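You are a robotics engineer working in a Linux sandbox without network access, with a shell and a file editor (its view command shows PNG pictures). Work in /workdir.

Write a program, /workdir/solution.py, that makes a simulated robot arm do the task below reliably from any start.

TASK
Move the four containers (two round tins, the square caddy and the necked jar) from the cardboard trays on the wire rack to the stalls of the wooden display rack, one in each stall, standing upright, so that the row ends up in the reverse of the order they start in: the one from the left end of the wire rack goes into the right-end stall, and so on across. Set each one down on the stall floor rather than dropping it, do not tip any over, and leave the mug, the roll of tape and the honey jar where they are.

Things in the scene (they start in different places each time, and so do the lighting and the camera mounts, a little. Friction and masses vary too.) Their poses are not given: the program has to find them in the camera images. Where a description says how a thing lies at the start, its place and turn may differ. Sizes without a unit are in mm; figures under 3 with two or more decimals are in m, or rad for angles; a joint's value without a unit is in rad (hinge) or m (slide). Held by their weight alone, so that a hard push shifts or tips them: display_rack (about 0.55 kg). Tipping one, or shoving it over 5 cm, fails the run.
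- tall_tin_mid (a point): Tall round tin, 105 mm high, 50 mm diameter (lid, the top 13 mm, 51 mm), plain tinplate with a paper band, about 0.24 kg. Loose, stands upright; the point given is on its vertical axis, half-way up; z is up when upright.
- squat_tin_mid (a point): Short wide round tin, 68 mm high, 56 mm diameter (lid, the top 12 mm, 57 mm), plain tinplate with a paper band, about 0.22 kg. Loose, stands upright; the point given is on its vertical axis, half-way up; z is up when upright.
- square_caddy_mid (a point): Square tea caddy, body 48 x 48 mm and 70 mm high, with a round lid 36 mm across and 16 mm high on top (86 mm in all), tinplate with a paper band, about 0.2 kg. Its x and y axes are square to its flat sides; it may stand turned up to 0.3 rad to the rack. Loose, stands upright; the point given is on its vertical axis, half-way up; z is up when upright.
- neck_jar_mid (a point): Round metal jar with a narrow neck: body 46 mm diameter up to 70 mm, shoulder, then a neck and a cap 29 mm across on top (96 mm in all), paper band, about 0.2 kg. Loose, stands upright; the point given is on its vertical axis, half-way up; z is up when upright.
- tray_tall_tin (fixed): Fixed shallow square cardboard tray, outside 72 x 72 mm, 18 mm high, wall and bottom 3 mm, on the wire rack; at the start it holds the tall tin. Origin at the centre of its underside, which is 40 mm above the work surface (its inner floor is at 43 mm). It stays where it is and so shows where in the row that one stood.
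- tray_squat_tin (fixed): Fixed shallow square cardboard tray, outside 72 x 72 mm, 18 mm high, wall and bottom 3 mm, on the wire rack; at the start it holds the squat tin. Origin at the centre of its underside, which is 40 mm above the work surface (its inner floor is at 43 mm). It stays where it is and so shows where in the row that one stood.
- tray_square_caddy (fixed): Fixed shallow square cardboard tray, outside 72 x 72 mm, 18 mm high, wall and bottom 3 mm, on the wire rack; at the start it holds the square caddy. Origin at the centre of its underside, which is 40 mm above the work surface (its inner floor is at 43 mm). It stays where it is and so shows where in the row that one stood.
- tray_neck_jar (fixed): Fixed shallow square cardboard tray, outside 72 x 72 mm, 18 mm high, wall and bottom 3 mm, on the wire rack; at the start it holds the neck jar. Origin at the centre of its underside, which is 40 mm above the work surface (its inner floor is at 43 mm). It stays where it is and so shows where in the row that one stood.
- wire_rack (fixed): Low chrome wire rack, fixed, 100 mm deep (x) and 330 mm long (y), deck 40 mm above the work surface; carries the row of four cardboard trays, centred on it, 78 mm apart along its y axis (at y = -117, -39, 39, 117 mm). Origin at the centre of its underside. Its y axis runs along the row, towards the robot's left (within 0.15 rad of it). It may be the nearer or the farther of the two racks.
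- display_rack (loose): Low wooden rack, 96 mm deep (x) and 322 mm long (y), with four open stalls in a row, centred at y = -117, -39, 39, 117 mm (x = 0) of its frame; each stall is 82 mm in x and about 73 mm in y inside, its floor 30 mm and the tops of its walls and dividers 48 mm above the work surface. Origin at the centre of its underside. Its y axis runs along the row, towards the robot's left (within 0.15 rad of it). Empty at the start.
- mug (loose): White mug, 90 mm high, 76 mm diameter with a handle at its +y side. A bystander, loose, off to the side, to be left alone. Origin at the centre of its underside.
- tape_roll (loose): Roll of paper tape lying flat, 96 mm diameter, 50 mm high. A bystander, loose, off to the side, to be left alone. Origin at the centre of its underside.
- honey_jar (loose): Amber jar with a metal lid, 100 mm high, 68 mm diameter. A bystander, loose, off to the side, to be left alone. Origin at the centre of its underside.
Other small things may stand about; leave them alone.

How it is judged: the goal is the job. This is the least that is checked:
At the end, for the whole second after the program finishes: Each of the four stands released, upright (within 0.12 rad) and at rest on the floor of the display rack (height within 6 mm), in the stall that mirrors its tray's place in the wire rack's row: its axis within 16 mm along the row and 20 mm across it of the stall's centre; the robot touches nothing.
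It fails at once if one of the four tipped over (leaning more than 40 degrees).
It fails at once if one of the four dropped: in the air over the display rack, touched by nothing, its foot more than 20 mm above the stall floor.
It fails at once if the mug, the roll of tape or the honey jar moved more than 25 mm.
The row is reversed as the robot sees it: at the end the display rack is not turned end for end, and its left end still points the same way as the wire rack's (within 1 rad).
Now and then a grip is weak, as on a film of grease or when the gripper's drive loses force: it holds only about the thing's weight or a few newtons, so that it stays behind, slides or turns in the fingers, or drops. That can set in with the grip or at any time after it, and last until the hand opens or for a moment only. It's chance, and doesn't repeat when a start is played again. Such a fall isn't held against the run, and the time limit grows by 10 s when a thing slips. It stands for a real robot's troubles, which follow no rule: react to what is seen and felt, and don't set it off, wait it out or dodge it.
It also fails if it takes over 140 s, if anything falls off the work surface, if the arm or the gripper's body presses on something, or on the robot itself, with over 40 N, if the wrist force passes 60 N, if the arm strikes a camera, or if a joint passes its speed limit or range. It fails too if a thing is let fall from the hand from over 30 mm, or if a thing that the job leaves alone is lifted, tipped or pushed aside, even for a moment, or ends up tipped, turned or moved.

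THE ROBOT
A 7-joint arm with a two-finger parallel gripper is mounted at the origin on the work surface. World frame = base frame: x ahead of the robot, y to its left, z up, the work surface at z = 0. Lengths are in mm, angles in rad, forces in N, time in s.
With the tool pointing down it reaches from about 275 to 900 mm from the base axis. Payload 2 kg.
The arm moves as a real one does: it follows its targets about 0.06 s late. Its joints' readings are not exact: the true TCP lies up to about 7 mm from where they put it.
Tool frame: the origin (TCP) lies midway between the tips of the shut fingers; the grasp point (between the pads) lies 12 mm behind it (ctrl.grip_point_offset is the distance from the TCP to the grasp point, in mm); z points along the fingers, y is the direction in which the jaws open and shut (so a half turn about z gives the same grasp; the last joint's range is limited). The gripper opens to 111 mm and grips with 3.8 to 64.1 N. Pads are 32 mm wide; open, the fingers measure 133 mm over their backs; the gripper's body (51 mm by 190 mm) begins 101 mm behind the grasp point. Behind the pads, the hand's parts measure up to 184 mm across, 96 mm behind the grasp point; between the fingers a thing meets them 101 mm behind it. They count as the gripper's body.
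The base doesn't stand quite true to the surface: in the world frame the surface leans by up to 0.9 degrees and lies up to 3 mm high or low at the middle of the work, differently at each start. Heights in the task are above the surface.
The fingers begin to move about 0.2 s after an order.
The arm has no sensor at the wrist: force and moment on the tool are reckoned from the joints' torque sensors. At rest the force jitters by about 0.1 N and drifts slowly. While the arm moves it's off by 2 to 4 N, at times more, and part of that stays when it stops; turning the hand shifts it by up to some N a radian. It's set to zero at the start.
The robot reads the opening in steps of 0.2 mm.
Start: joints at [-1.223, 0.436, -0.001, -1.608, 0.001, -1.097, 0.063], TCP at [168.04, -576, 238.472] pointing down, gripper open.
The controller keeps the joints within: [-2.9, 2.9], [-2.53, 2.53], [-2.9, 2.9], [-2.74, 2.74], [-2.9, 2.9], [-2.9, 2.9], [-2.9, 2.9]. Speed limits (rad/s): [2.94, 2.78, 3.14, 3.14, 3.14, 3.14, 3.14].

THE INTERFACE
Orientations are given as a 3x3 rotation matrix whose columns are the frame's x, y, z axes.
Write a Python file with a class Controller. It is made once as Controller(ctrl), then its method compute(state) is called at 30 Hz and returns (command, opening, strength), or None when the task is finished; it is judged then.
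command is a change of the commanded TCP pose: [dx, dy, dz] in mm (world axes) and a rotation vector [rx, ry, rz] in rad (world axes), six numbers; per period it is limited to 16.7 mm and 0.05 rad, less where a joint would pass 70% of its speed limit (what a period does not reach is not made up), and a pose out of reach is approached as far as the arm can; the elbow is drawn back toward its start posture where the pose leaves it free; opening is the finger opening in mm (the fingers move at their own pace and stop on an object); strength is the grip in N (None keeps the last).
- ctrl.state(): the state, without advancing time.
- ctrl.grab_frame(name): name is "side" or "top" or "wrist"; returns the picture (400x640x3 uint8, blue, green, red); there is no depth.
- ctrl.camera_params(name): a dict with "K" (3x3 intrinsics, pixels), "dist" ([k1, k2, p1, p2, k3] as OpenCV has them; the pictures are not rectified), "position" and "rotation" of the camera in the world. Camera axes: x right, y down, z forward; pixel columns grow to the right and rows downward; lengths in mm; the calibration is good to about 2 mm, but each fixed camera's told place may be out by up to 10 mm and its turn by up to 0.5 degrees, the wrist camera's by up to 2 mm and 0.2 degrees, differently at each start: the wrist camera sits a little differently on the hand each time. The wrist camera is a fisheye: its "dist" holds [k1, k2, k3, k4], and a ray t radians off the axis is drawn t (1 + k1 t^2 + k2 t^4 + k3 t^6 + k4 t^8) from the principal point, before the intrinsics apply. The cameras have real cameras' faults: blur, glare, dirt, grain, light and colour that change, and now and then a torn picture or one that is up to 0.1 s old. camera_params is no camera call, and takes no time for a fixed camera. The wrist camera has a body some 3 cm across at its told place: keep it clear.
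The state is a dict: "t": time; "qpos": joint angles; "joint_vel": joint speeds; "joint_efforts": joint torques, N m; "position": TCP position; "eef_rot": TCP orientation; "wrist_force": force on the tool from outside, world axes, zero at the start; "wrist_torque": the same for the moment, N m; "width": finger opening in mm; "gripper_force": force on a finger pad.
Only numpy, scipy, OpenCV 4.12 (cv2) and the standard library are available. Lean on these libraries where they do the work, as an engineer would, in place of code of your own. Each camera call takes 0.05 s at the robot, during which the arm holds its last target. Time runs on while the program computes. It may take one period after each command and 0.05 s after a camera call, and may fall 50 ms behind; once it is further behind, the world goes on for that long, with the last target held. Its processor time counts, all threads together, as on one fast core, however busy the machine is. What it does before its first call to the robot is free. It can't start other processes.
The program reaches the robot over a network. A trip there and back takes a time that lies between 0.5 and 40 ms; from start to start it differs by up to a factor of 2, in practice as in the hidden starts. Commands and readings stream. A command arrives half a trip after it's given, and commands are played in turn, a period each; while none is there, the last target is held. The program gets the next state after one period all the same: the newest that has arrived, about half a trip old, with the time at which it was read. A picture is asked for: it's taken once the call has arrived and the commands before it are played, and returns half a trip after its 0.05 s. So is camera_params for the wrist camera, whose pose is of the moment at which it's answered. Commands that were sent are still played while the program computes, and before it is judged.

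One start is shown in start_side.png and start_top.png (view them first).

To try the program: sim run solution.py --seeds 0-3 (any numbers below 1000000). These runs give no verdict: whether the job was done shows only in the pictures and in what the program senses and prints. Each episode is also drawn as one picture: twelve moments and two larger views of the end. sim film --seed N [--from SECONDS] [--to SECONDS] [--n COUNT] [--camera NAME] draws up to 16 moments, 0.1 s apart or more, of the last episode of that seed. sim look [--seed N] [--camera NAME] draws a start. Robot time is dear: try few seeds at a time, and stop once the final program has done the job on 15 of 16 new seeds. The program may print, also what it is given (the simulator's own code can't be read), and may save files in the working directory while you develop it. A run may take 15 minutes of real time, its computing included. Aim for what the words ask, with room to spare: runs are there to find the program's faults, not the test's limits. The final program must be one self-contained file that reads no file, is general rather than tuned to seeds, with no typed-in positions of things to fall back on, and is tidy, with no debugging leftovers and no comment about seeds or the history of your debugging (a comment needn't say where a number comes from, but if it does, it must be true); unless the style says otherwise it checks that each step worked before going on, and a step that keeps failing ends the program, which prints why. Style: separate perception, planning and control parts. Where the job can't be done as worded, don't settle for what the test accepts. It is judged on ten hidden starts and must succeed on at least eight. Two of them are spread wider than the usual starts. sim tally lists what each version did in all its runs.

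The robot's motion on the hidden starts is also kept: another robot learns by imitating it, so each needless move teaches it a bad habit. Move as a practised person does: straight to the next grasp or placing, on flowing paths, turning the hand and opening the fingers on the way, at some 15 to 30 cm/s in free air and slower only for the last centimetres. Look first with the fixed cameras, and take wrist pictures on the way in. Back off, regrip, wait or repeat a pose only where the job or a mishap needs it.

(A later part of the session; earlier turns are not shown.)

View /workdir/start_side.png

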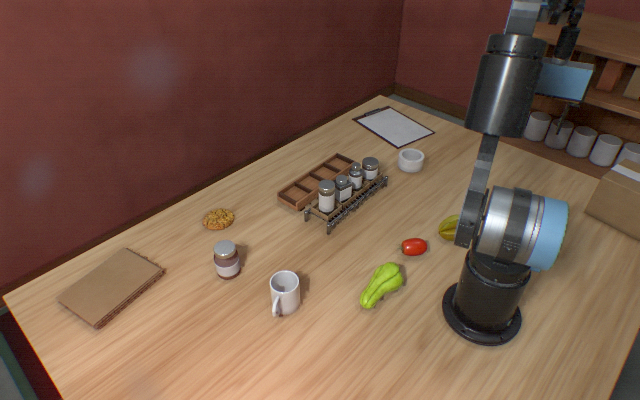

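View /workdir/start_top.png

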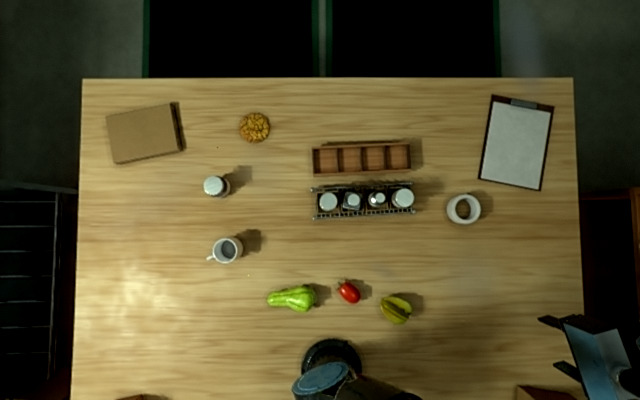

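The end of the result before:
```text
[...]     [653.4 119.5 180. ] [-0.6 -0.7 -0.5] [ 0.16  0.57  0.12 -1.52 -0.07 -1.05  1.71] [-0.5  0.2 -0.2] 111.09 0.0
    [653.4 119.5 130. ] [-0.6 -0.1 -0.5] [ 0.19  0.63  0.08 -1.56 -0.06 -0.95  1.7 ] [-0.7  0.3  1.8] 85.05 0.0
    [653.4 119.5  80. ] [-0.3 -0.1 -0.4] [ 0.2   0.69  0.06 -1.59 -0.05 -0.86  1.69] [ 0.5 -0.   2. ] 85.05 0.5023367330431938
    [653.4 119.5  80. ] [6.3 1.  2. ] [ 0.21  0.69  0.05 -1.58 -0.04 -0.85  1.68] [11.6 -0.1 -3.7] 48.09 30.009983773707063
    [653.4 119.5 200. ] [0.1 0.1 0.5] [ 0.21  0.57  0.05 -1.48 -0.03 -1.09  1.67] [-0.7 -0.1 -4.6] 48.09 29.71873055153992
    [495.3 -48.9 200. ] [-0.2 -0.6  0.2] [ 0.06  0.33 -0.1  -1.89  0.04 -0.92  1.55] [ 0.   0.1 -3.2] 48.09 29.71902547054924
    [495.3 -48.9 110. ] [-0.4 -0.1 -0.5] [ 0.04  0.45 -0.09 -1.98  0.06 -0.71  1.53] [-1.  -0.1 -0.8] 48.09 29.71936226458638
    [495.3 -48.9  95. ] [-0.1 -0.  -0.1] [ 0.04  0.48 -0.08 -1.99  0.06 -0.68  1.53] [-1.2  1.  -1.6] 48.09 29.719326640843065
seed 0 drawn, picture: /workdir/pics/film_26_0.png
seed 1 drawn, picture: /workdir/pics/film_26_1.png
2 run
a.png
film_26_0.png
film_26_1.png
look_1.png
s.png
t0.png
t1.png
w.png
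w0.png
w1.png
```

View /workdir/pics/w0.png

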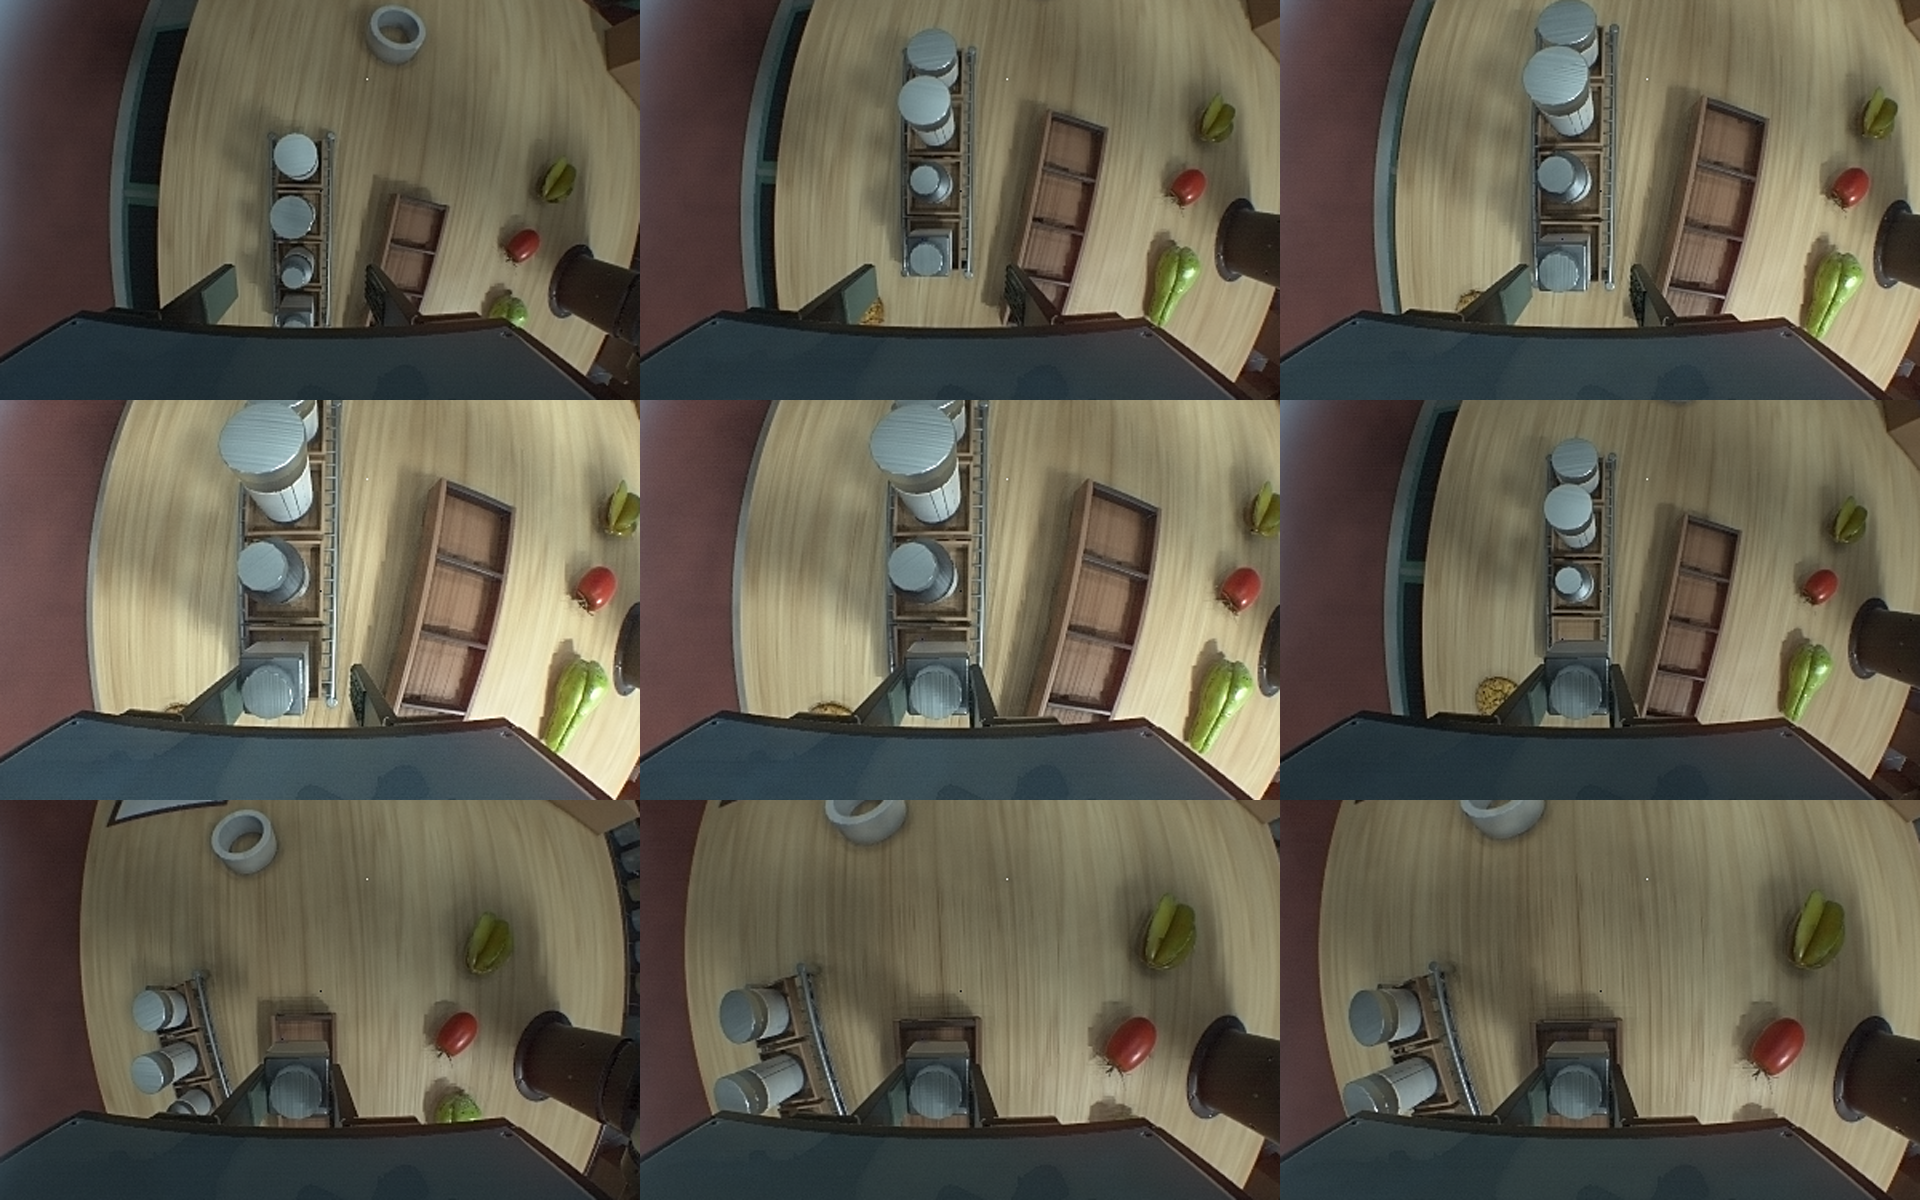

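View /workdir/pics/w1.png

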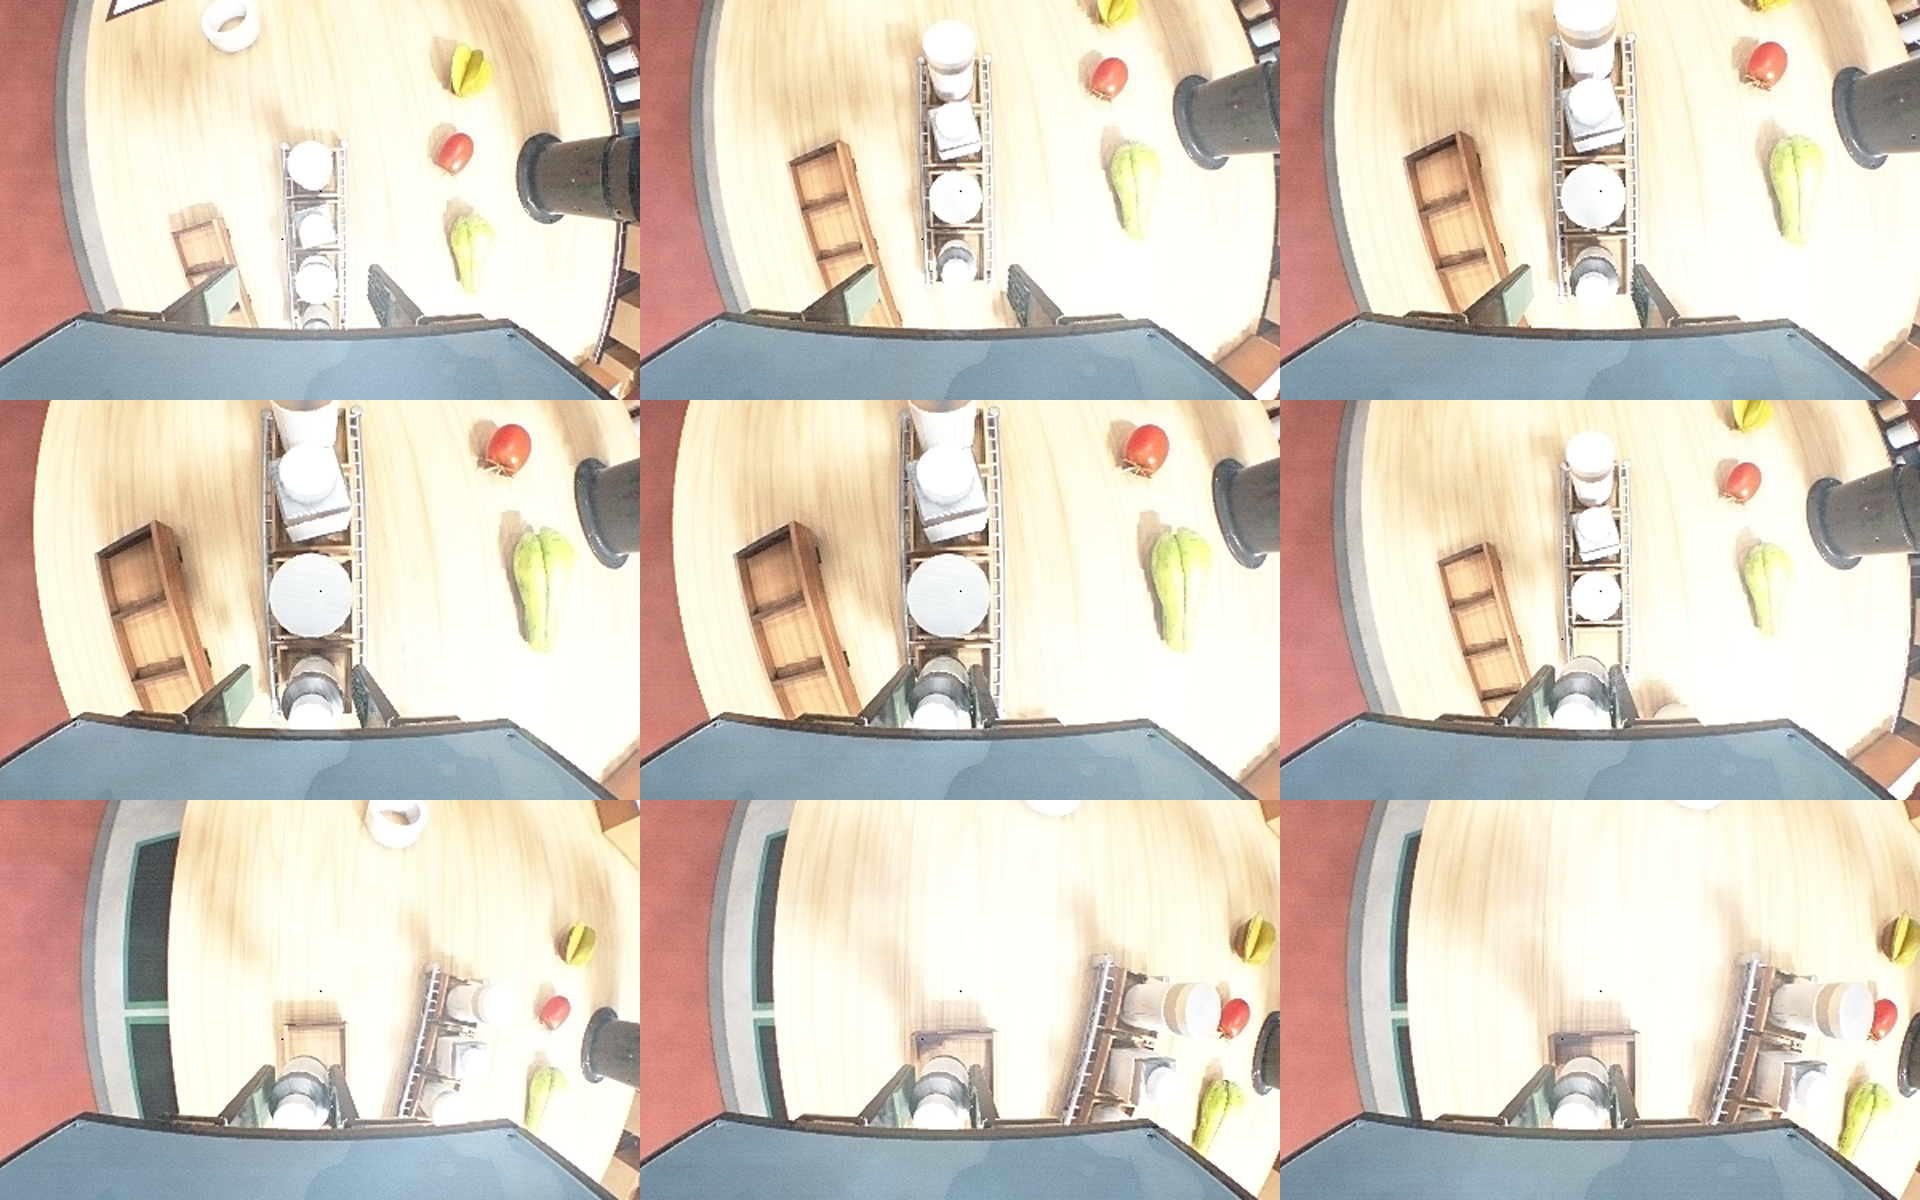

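```bash
cd /workdir; cat > v3.py <<'E'
import pickle,glob,cv2,numpy as np
np.set_printoptions(precision=2,suppress=True,linewidth=170)
T=[]
for k,f in enumerate(sorted(glob.glob('e/p*.pkl'))):
    d=pickle.load(open(f,'rb'))
    for im,p,st,_ in d['w']: print(st['eef_rot'].T@(p['position']-st['position']), (st['eef_rot'].T@p['rotation'])[:,2]*100)
    T.append(np.hstack([cv2.resize(d['w'][i][0][40:260,220:460],None,fx=4,fy=4,interpolation=cv2.INTER_CUBIC) for i in (1,4)]))
    if k==0:
      for st,p in d['log'][195:440:2]: print('%.3f'%st['t'],p,st['position']-p,st['wrist_force'],'%.1f %.1f'%(st['width'],st['gripper_force']))
cv2.imwrite('pics/a.png',np.vstack(T))
E
python3 v3.py; python3 -c "import matplotlib"
```

View /workdir/pics/a.png

View /workdir/pics/film_26_1.png

```text
[  70.22   17.21 -198.42] [-22.03  -0.15  97.54]
[  70.81   17.12 -198.36] [-22.02  -0.16  97.55]
[  69.89   17.18 -198.13] [-22.03  -0.08  97.54]
[  69.86   17.16 -198.07] [-22.03  -0.07  97.54]
[  69.87   17.07 -198.08] [-22.03  -0.09  97.54]
[  69.85   17.04 -197.75] [-22.04  -0.03  97.54]
[  69.42   16.88 -197.97] [-22.07  -0.05  97.53]
[  69.79   17.05 -198.46] [-22.05  -0.16  97.54]
[  69.86   17.07 -198.03] [-22.04  -0.07  97.54]
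7.108 [653.36 119.51  81.4 ] [-0.14 -0.07  1.93] [0.64 0.22 1.85] 85.0 0.3
7.175 [653.36 119.51  80.16] [-0.16 -0.02  0.83] [0.19 0.21 1.71] 85.0 0.3
7.242 [653.36 119.51  80.  ] [-0.21 -0.05 -0.31] [0.28 0.01 1.86] 85.0 0.3
7.308 [653.36 119.51  80.  ] [-0.21 -0.05 -0.5 ] [0.21 0.1  1.9 ] 85.0 0.4
7.375 [653.36 119.51  80.  ] [-0.3  -0.06 -0.47] [0.51 0.02 2.07] 85.0 0.5
7.600 [653.36 119.51  80.  ] [-0.44 -0.08 -0.4 ] [0.29 0.21 1.8 ] 85.0 0.5
7.667 [653.36 119.51  80.  ] [-0.43 -0.08 -0.4 ] [0.41 0.01 1.67] 85.0 0.5
7.733 [653.36 119.51  80.  ] [-0.49 -0.11 -0.35] [0.05 0.21 1.21] 85.0 0.2
7.800 [653.36 119.51  80.  ] [-0.28 -0.11 -0.2 ] [2.03 0.51 1.75] 84.0 0.4
7.867 [653.36 119.51  80.  ] [ 0.13 -0.11  0.11] [1.13 0.11 1.11] 71.2 0.2
7.933 [653.36 119.51  80.  ] [4.12 0.52 1.14] [12.32 -0.85  7.48] 53.8 6.0
8.000 [653.36 119.51  80.  ] [6.42 0.91 2.  ] [10.78 -0.14 -3.55] 48.1 30.0
8.067 [653.36 119.51  80.  ] [6.42 0.99 2.02] [10.96 -0.19 -2.96] 48.1 30.0
8.133 [653.36 119.51  80.  ] [6.42 0.99 2.04] [11.27 -0.3  -3.52] 48.1 30.0
8.200 [653.36 119.51  80.  ] [6.41 0.99 2.05] [11.51 -0.18 -4.16] 48.1 30.0
8.267 [653.36 119.51  80.  ] [6.39 1.02 2.06] [11.51 -0.16 -4.83] 48.1 30.0
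8.333 [653.36 119.51  80.  ] [6.37 1.03 2.08] [11.88 -0.26 -4.92] 48.1 30.0
8.400 [653.36 119.51  80.  ] [6.4  1.02 2.09] [11.97 -0.13 -4.07] 48.1 30.0
8.467 [653.36 119.51  80.  ] [6.37 1.02 2.06] [11.77 -0.11 -3.93] 48.1 30.0
8.533 [653.36 119.51  80.  ] [6.36 0.99 2.06] [11.75 -0.12 -3.91] 48.1 30.0
8.600 [653.36 119.51  80.  ] [6.37 1.   2.07] [11.69 -0.08 -3.86] 48.1 30.0
8.667 [653.36 119.51  80.  ] [6.38 0.99 2.06] [11.61 -0.09 -3.77] 48.1 30.0
8.733 [653.36 119.51  80.  ] [6.34 1.   2.05] [11.63 -0.1  -3.78] 48.1 30.0
8.958 [653.36 119.51  80.39] [6.38 0.98 1.68] [11.38 -0.15 -3.55] 48.1 30.0
9.025 [653.36 119.51  83.36] [ 6.38  1.03 -1.27] [11.37 -0.58 -4.89] 48.1 30.0
9.092 [653.36 119.51  88.89] [ 6.3   1.15 -5.75] [13.58  0.27 -6.98] 48.1 30.1
9.158 [653.36 119.51  96.55] [ 6.11  1.4  -9.4 ] [13.66  0.58 -6.96] 48.1 30.1
9.225 [653.36 119.51 105.92] [  5.81   1.45 -11.58] [12.57  3.1  -7.3 ] 48.1 30.1
9.292 [653.36 119.51 116.57] [  0.92   0.26 -13.24] [-0.52  2.83 -3.48] 48.1 29.7
9.358 [653.36 119.51 128.07] [ -2.49  -0.5  -14.66] [-0.64  0.01 -4.41] 48.1 29.7
9.425 [653.36 119.51 140.  ] [ -1.9   -0.52 -14.55] [-0.09 -0.39 -5.42] 48.1 29.7
9.492 [653.36 119.51 151.93] [ -1.26  -0.53 -13.77] [ 1.13  0.41 -4.41] 48.1 29.7
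9.558 [653.36 119.51 163.43] [ -0.99  -0.57 -12.81] [ 0.37  0.88 -3.66] 48.1 29.7
9.625 [653.36 119.51 174.08] [ -0.9   -0.5  -11.61] [ 0.57  0.61 -2.8 ] 48.1 29.7
9.692 [653.36 119.51 183.45] [ -0.83  -0.29 -10.04] [ 1.28  1.6  -3.07] 48.1 29.7
9.758 [653.36 119.51 191.11] [-0.68 -0.11 -8.03] [-0.68  0.74 -3.17] 48.1 29.7
9.825 [653.36 119.51 196.64] [-0.37  0.05 -5.5 ] [-0.55  0.38 -3.54] 48.1 29.7
9.892 [653.36 119.51 199.61] [-0.04  0.15 -2.61] [-1.25  0.9  -4.6 ] 48.1 29.7
9.958 [653.36 119.51 200.  ] [0.14 0.08 0.16] [-0.85 -0.22 -4.55] 48.1 29.7
10.025 [653.36 119.51 200.  ] [0.1  0.02 0.61] [-1.15 -0.09 -5.75] 48.1 29.7
10.092 [653.36 119.51 200.  ] [0.08 0.07 0.54] [-0.86 -0.15 -5.27] 48.1 29.7
10.317 [653.13 119.26 200.  ] [ 0.18  0.35 -0.06] [-0.11 -0.3  -4.47] 48.1 29.7
10.383 [651.35 117.36 200.  ] [ 1.84  2.2  -0.11] [ 0.39 -0.09 -3.49] 48.1 29.7
10.450 [647.94 113.73 200.  ] [ 3.47  5.24 -1.22] [ 1.82  1.62 -2.11] 48.1 29.7
10.517 [643.08 108.55 200.  ] [ 4.81  7.37 -2.28] [ 2.54  3.34 -2.46] 48.1 29.7
10.583 [636.92 101.99 200.  ] [ 5.72  8.18 -2.45] [ 2.06  3.16 -3.71] 48.1 29.7
10.650 [629.65  94.24 200.  ] [ 6.79  8.61 -1.73] [ 1.58  2.46 -3.02] 48.1 29.7
10.717 [621.41  85.46 200.  ] [ 7.91  9.13 -0.75] [ 1.88  1.25 -2.16] 48.1 29.7
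10.783 [612.39  75.84 200.  ] [ 8.82  9.88 -0.14] [ 2.79  2.06 -1.54] 48.1 29.7
10.850 [602.74  65.56 200.  ] [ 9.47 10.53  0.1 ] [ 1.92  3.04 -2.45] 48.1 29.7
10.917 [592.63  54.79 200.  ] [ 9.86 11.    0.14] [ 1.13  2.51 -3.78] 48.1 29.7
10.983 [582.23  43.71 200.  ] [10.06 11.26  0.17] [ 1.28  2.23 -2.19] 48.1 29.7
11.050 [571.71  32.49 200.  ] [10.13 11.34  0.27] [ 1.73  2.21 -2.52] 48.1 29.7
11.117 [561.22  21.32 200.  ] [10.06 11.22  0.38] [ 1.02  1.84 -3.78] 48.1 29.7
11.183 [550.95  10.37 200.  ] [ 9.78 10.93  0.48] [ 1.03  2.12 -1.73] 48.1 29.7
11.250 [541.05  -0.17 200.  ] [ 9.33 10.4   0.56] [ 0.59  1.02 -3.7 ] 48.1 29.7
11.317 [531.69 -10.15 200.  ] [8.7  9.76 0.64] [ 1.59  2.34 -2.19] 48.1 29.7
11.383 [523.04 -19.37 200.  ] [7.91 8.86 0.7 ] [ 1.86  2.53 -1.62] 48.1 29.7
11.450 [515.27 -27.65 200.  ] [6.96 7.83 0.73] [ 0.94  0.55 -2.1 ] 48.1 29.7
11.517 [508.53 -34.83 200.  ] [6.12 6.62 0.74] [ 1.12  1.16 -2.58] 48.1 29.7
11.583 [503.   -40.72 200.  ] [5.06 5.34 0.62] [ 1.27  1.89 -3.03] 48.1 29.7
11.650 [498.85 -45.15 200.  ] [3.77 3.86 0.46] [ 0.51  0.21 -2.95] 48.1 29.7
11.717 [496.23 -47.94 200.  ] [2.25 2.2  0.31] [-0.09  0.6  -3.28] 48.1 29.7
11.783 [495.32 -48.91 200.  ] [0.56 0.35 0.24] [-0.36  0.73 -3.89] 48.1 29.7
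11.850 [495.32 -48.91 200.  ] [-0.35 -0.65  0.19] [-0.43  0.15 -3.05] 48.1 29.7
11.917 [495.32 -48.91 200.  ] [-0.2  -0.7   0.19] [ 0.15  0.41 -3.27] 48.1 29.7
11.983 [495.32 -48.91 200.  ] [-0.17 -0.62  0.18] [ 0.02  0.07 -3.23] 48.1 29.7
12.208 [495.32 -48.91 198.85] [0.07 0.2  1.24] [-0.13 -0.67 -2.84] 48.1 29.7
12.275 [495.32 -48.91 195.63] [0.57 0.3  4.01] [-0.66 -0.6  -1.55] 48.1 29.7
12.342 [495.32 -48.91 190.64] [1.13 0.34 6.56] [-0.26 -0.73 -0.35] 48.1 29.7
12.408 [495.32 -48.91 184.21] [1.01 0.16 8.06] [-0.66 -0.24  0.29] 48.1 29.7
12.475 [495.32 -48.91 176.67] [0.56 0.03 8.72] [-0.32  0.84  0.67] 48.1 29.7
12.542 [495.32 -48.91 168.32] [ 0.11 -0.    8.83] [-0.71  0.49 -0.08] 48.1 29.7
12.608 [495.32 -48.91 159.49] [-0.16 -0.05  8.81] [-0.91  1.36  0.19] 48.1 29.7
12.675 [495.32 -48.91 150.51] [-0.34 -0.08  8.63] [-0.7   1.59  0.6 ] 48.1 29.7
12.742 [495.32 -48.91 141.68] [-0.44 -0.1   8.26] [-1.09  0.52 -0.02] 48.1 29.7
12.808 [495.32 -48.91 133.33] [-0.54 -0.1   7.65] [-0.89  0.73 -1.89] 48.1 29.7
12.875 [495.32 -48.91 125.79] [-0.71 -0.11  6.63] [-0.53  0.54 -1.29] 48.1 29.7
12.942 [495.32 -48.91 119.36] [-0.77 -0.1   5.39] [-0.32  1.04 -1.25] 48.1 29.7
13.008 [495.32 -48.91 114.37] [-0.76 -0.08  3.93] [-0.08 -1.73 -0.42] 48.1 29.7
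13.075 [495.32 -48.91 111.15] [-0.7  -0.07  2.21] [-0.56  0.35 -1.41] 48.1 29.7
13.142 [495.32 -48.91 110.  ] [-0.67 -0.09  0.16] [-0.72 -0.18 -1.47] 48.1 29.7
13.208 [495.32 -48.91 110.  ] [-0.63 -0.08 -0.98] [-1.47 -0.25 -0.94] 48.1 29.7
13.275 [495.32 -48.91 110.  ] [-0.56 -0.08 -0.88] [-1.43  0.07 -0.8 ] 48.1 29.7
13.342 [495.32 -48.91 110.  ] [-0.4  -0.05 -0.54] [-0.97 -0.08 -0.85] 48.1 29.7
13.567 [495.32 -48.91 109.81] [-0.12  0.1   0.24] [-0.74  0.12 -0.97] 48.1 29.7
13.633 [495.32 -48.91 109.27] [0.   0.08 0.79] [-0.93  0.04 -1.06] 48.1 29.7
13.700 [495.32 -48.91 108.44] [0.48 0.09 1.59] [-0.88  0.41 -1.37] 48.1 29.7
13.767 [495.32 -48.91 107.37] [0.87 0.08 2.33] [-0.56  0.83 -1.81] 48.1 29.7
13.833 [495.32 -48.91 106.11] [0.81 0.05 2.56] [-0.4   1.01 -1.7 ] 48.1 29.7
13.900 [495.32 -48.91 104.72] [ 0.53 -0.04  2.39] [-1.13  1.46 -2.12] 48.1 29.7
13.967 [495.32 -48.91 103.25] [ 0.25 -0.09  2.06] [-1.    1.61 -1.71] 48.1 29.7
14.033 [495.32 -48.91 101.75] [ 0.04 -0.15  1.74] [-0.72  0.98 -1.3 ] 48.1 29.7
14.100 [495.32 -48.91 100.28] [-0.03 -0.14  1.51] [-0.66  1.03 -1.16] 48.1 29.7
14.167 [495.32 -48.91  98.89] [-0.08 -0.09  1.33] [-0.35  1.19 -0.6 ] 48.1 29.7
14.233 [495.32 -48.91  97.63] [-0.12 -0.06  1.16] [ 0.22  1.39 -0.8 ] 48.1 29.7
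14.300 [495.32 -48.91  96.56] [-0.11 -0.09  0.97] [-0.81  0.8  -1.21] 48.1 29.7
14.367 [495.32 -48.91  95.73] [-0.11 -0.05  0.75] [-1.24  0.91 -1.06] 48.1 29.7
14.433 [495.32 -48.91  95.19] [-0.14 -0.05  0.44] [-1.28  0.79 -1.62] 48.1 29.7
14.500 [495.32 -48.91  95.  ] [-0.13 -0.04  0.08] [-1.51  0.85 -1.67] 48.1 29.7
14.567 [495.32 -48.91  95.  ] [-0.14 -0.04 -0.14] [-1.32  0.89 -1.66] 48.1 29.7
14.633 [495.32 -48.91  95.  ] [-0.14 -0.03 -0.13] [-1.26  0.99 -1.58] 48.1 29.7
14.700 [495.32 -48.91  95.  ] [-0.12 -0.02 -0.12] [-1.19  1.04 -1.56] 48.1 29.7
[  70.08   17.   -198.27] [-22.05  -0.14  97.54]
[  70.4    16.97 -198.37] [-22.07  -0.16  97.53]
[  69.81   16.97 -198.36] [-22.06  -0.15  97.54]
[  69.9    17.14 -198.19] [-22.04  -0.1   97.54]
[  69.88   17.07 -198.05] [-22.03  -0.08  97.54]
[  69.88   17.07 -197.56] [-21.97   0.03  97.56]
[  69.23   17.08 -198.62] [-22.04  -0.13  97.54]
[  69.86   17.07 -198.25] [-22.03  -0.1   97.54]
[  69.85   17.07 -198.06] [-22.04  -0.08  97.54]
Traceback (most recent call last):
  File "<string>", line 1, in <module>
    import matplotlib
ModuleNotFoundError: No module named 'matplotlib'
```

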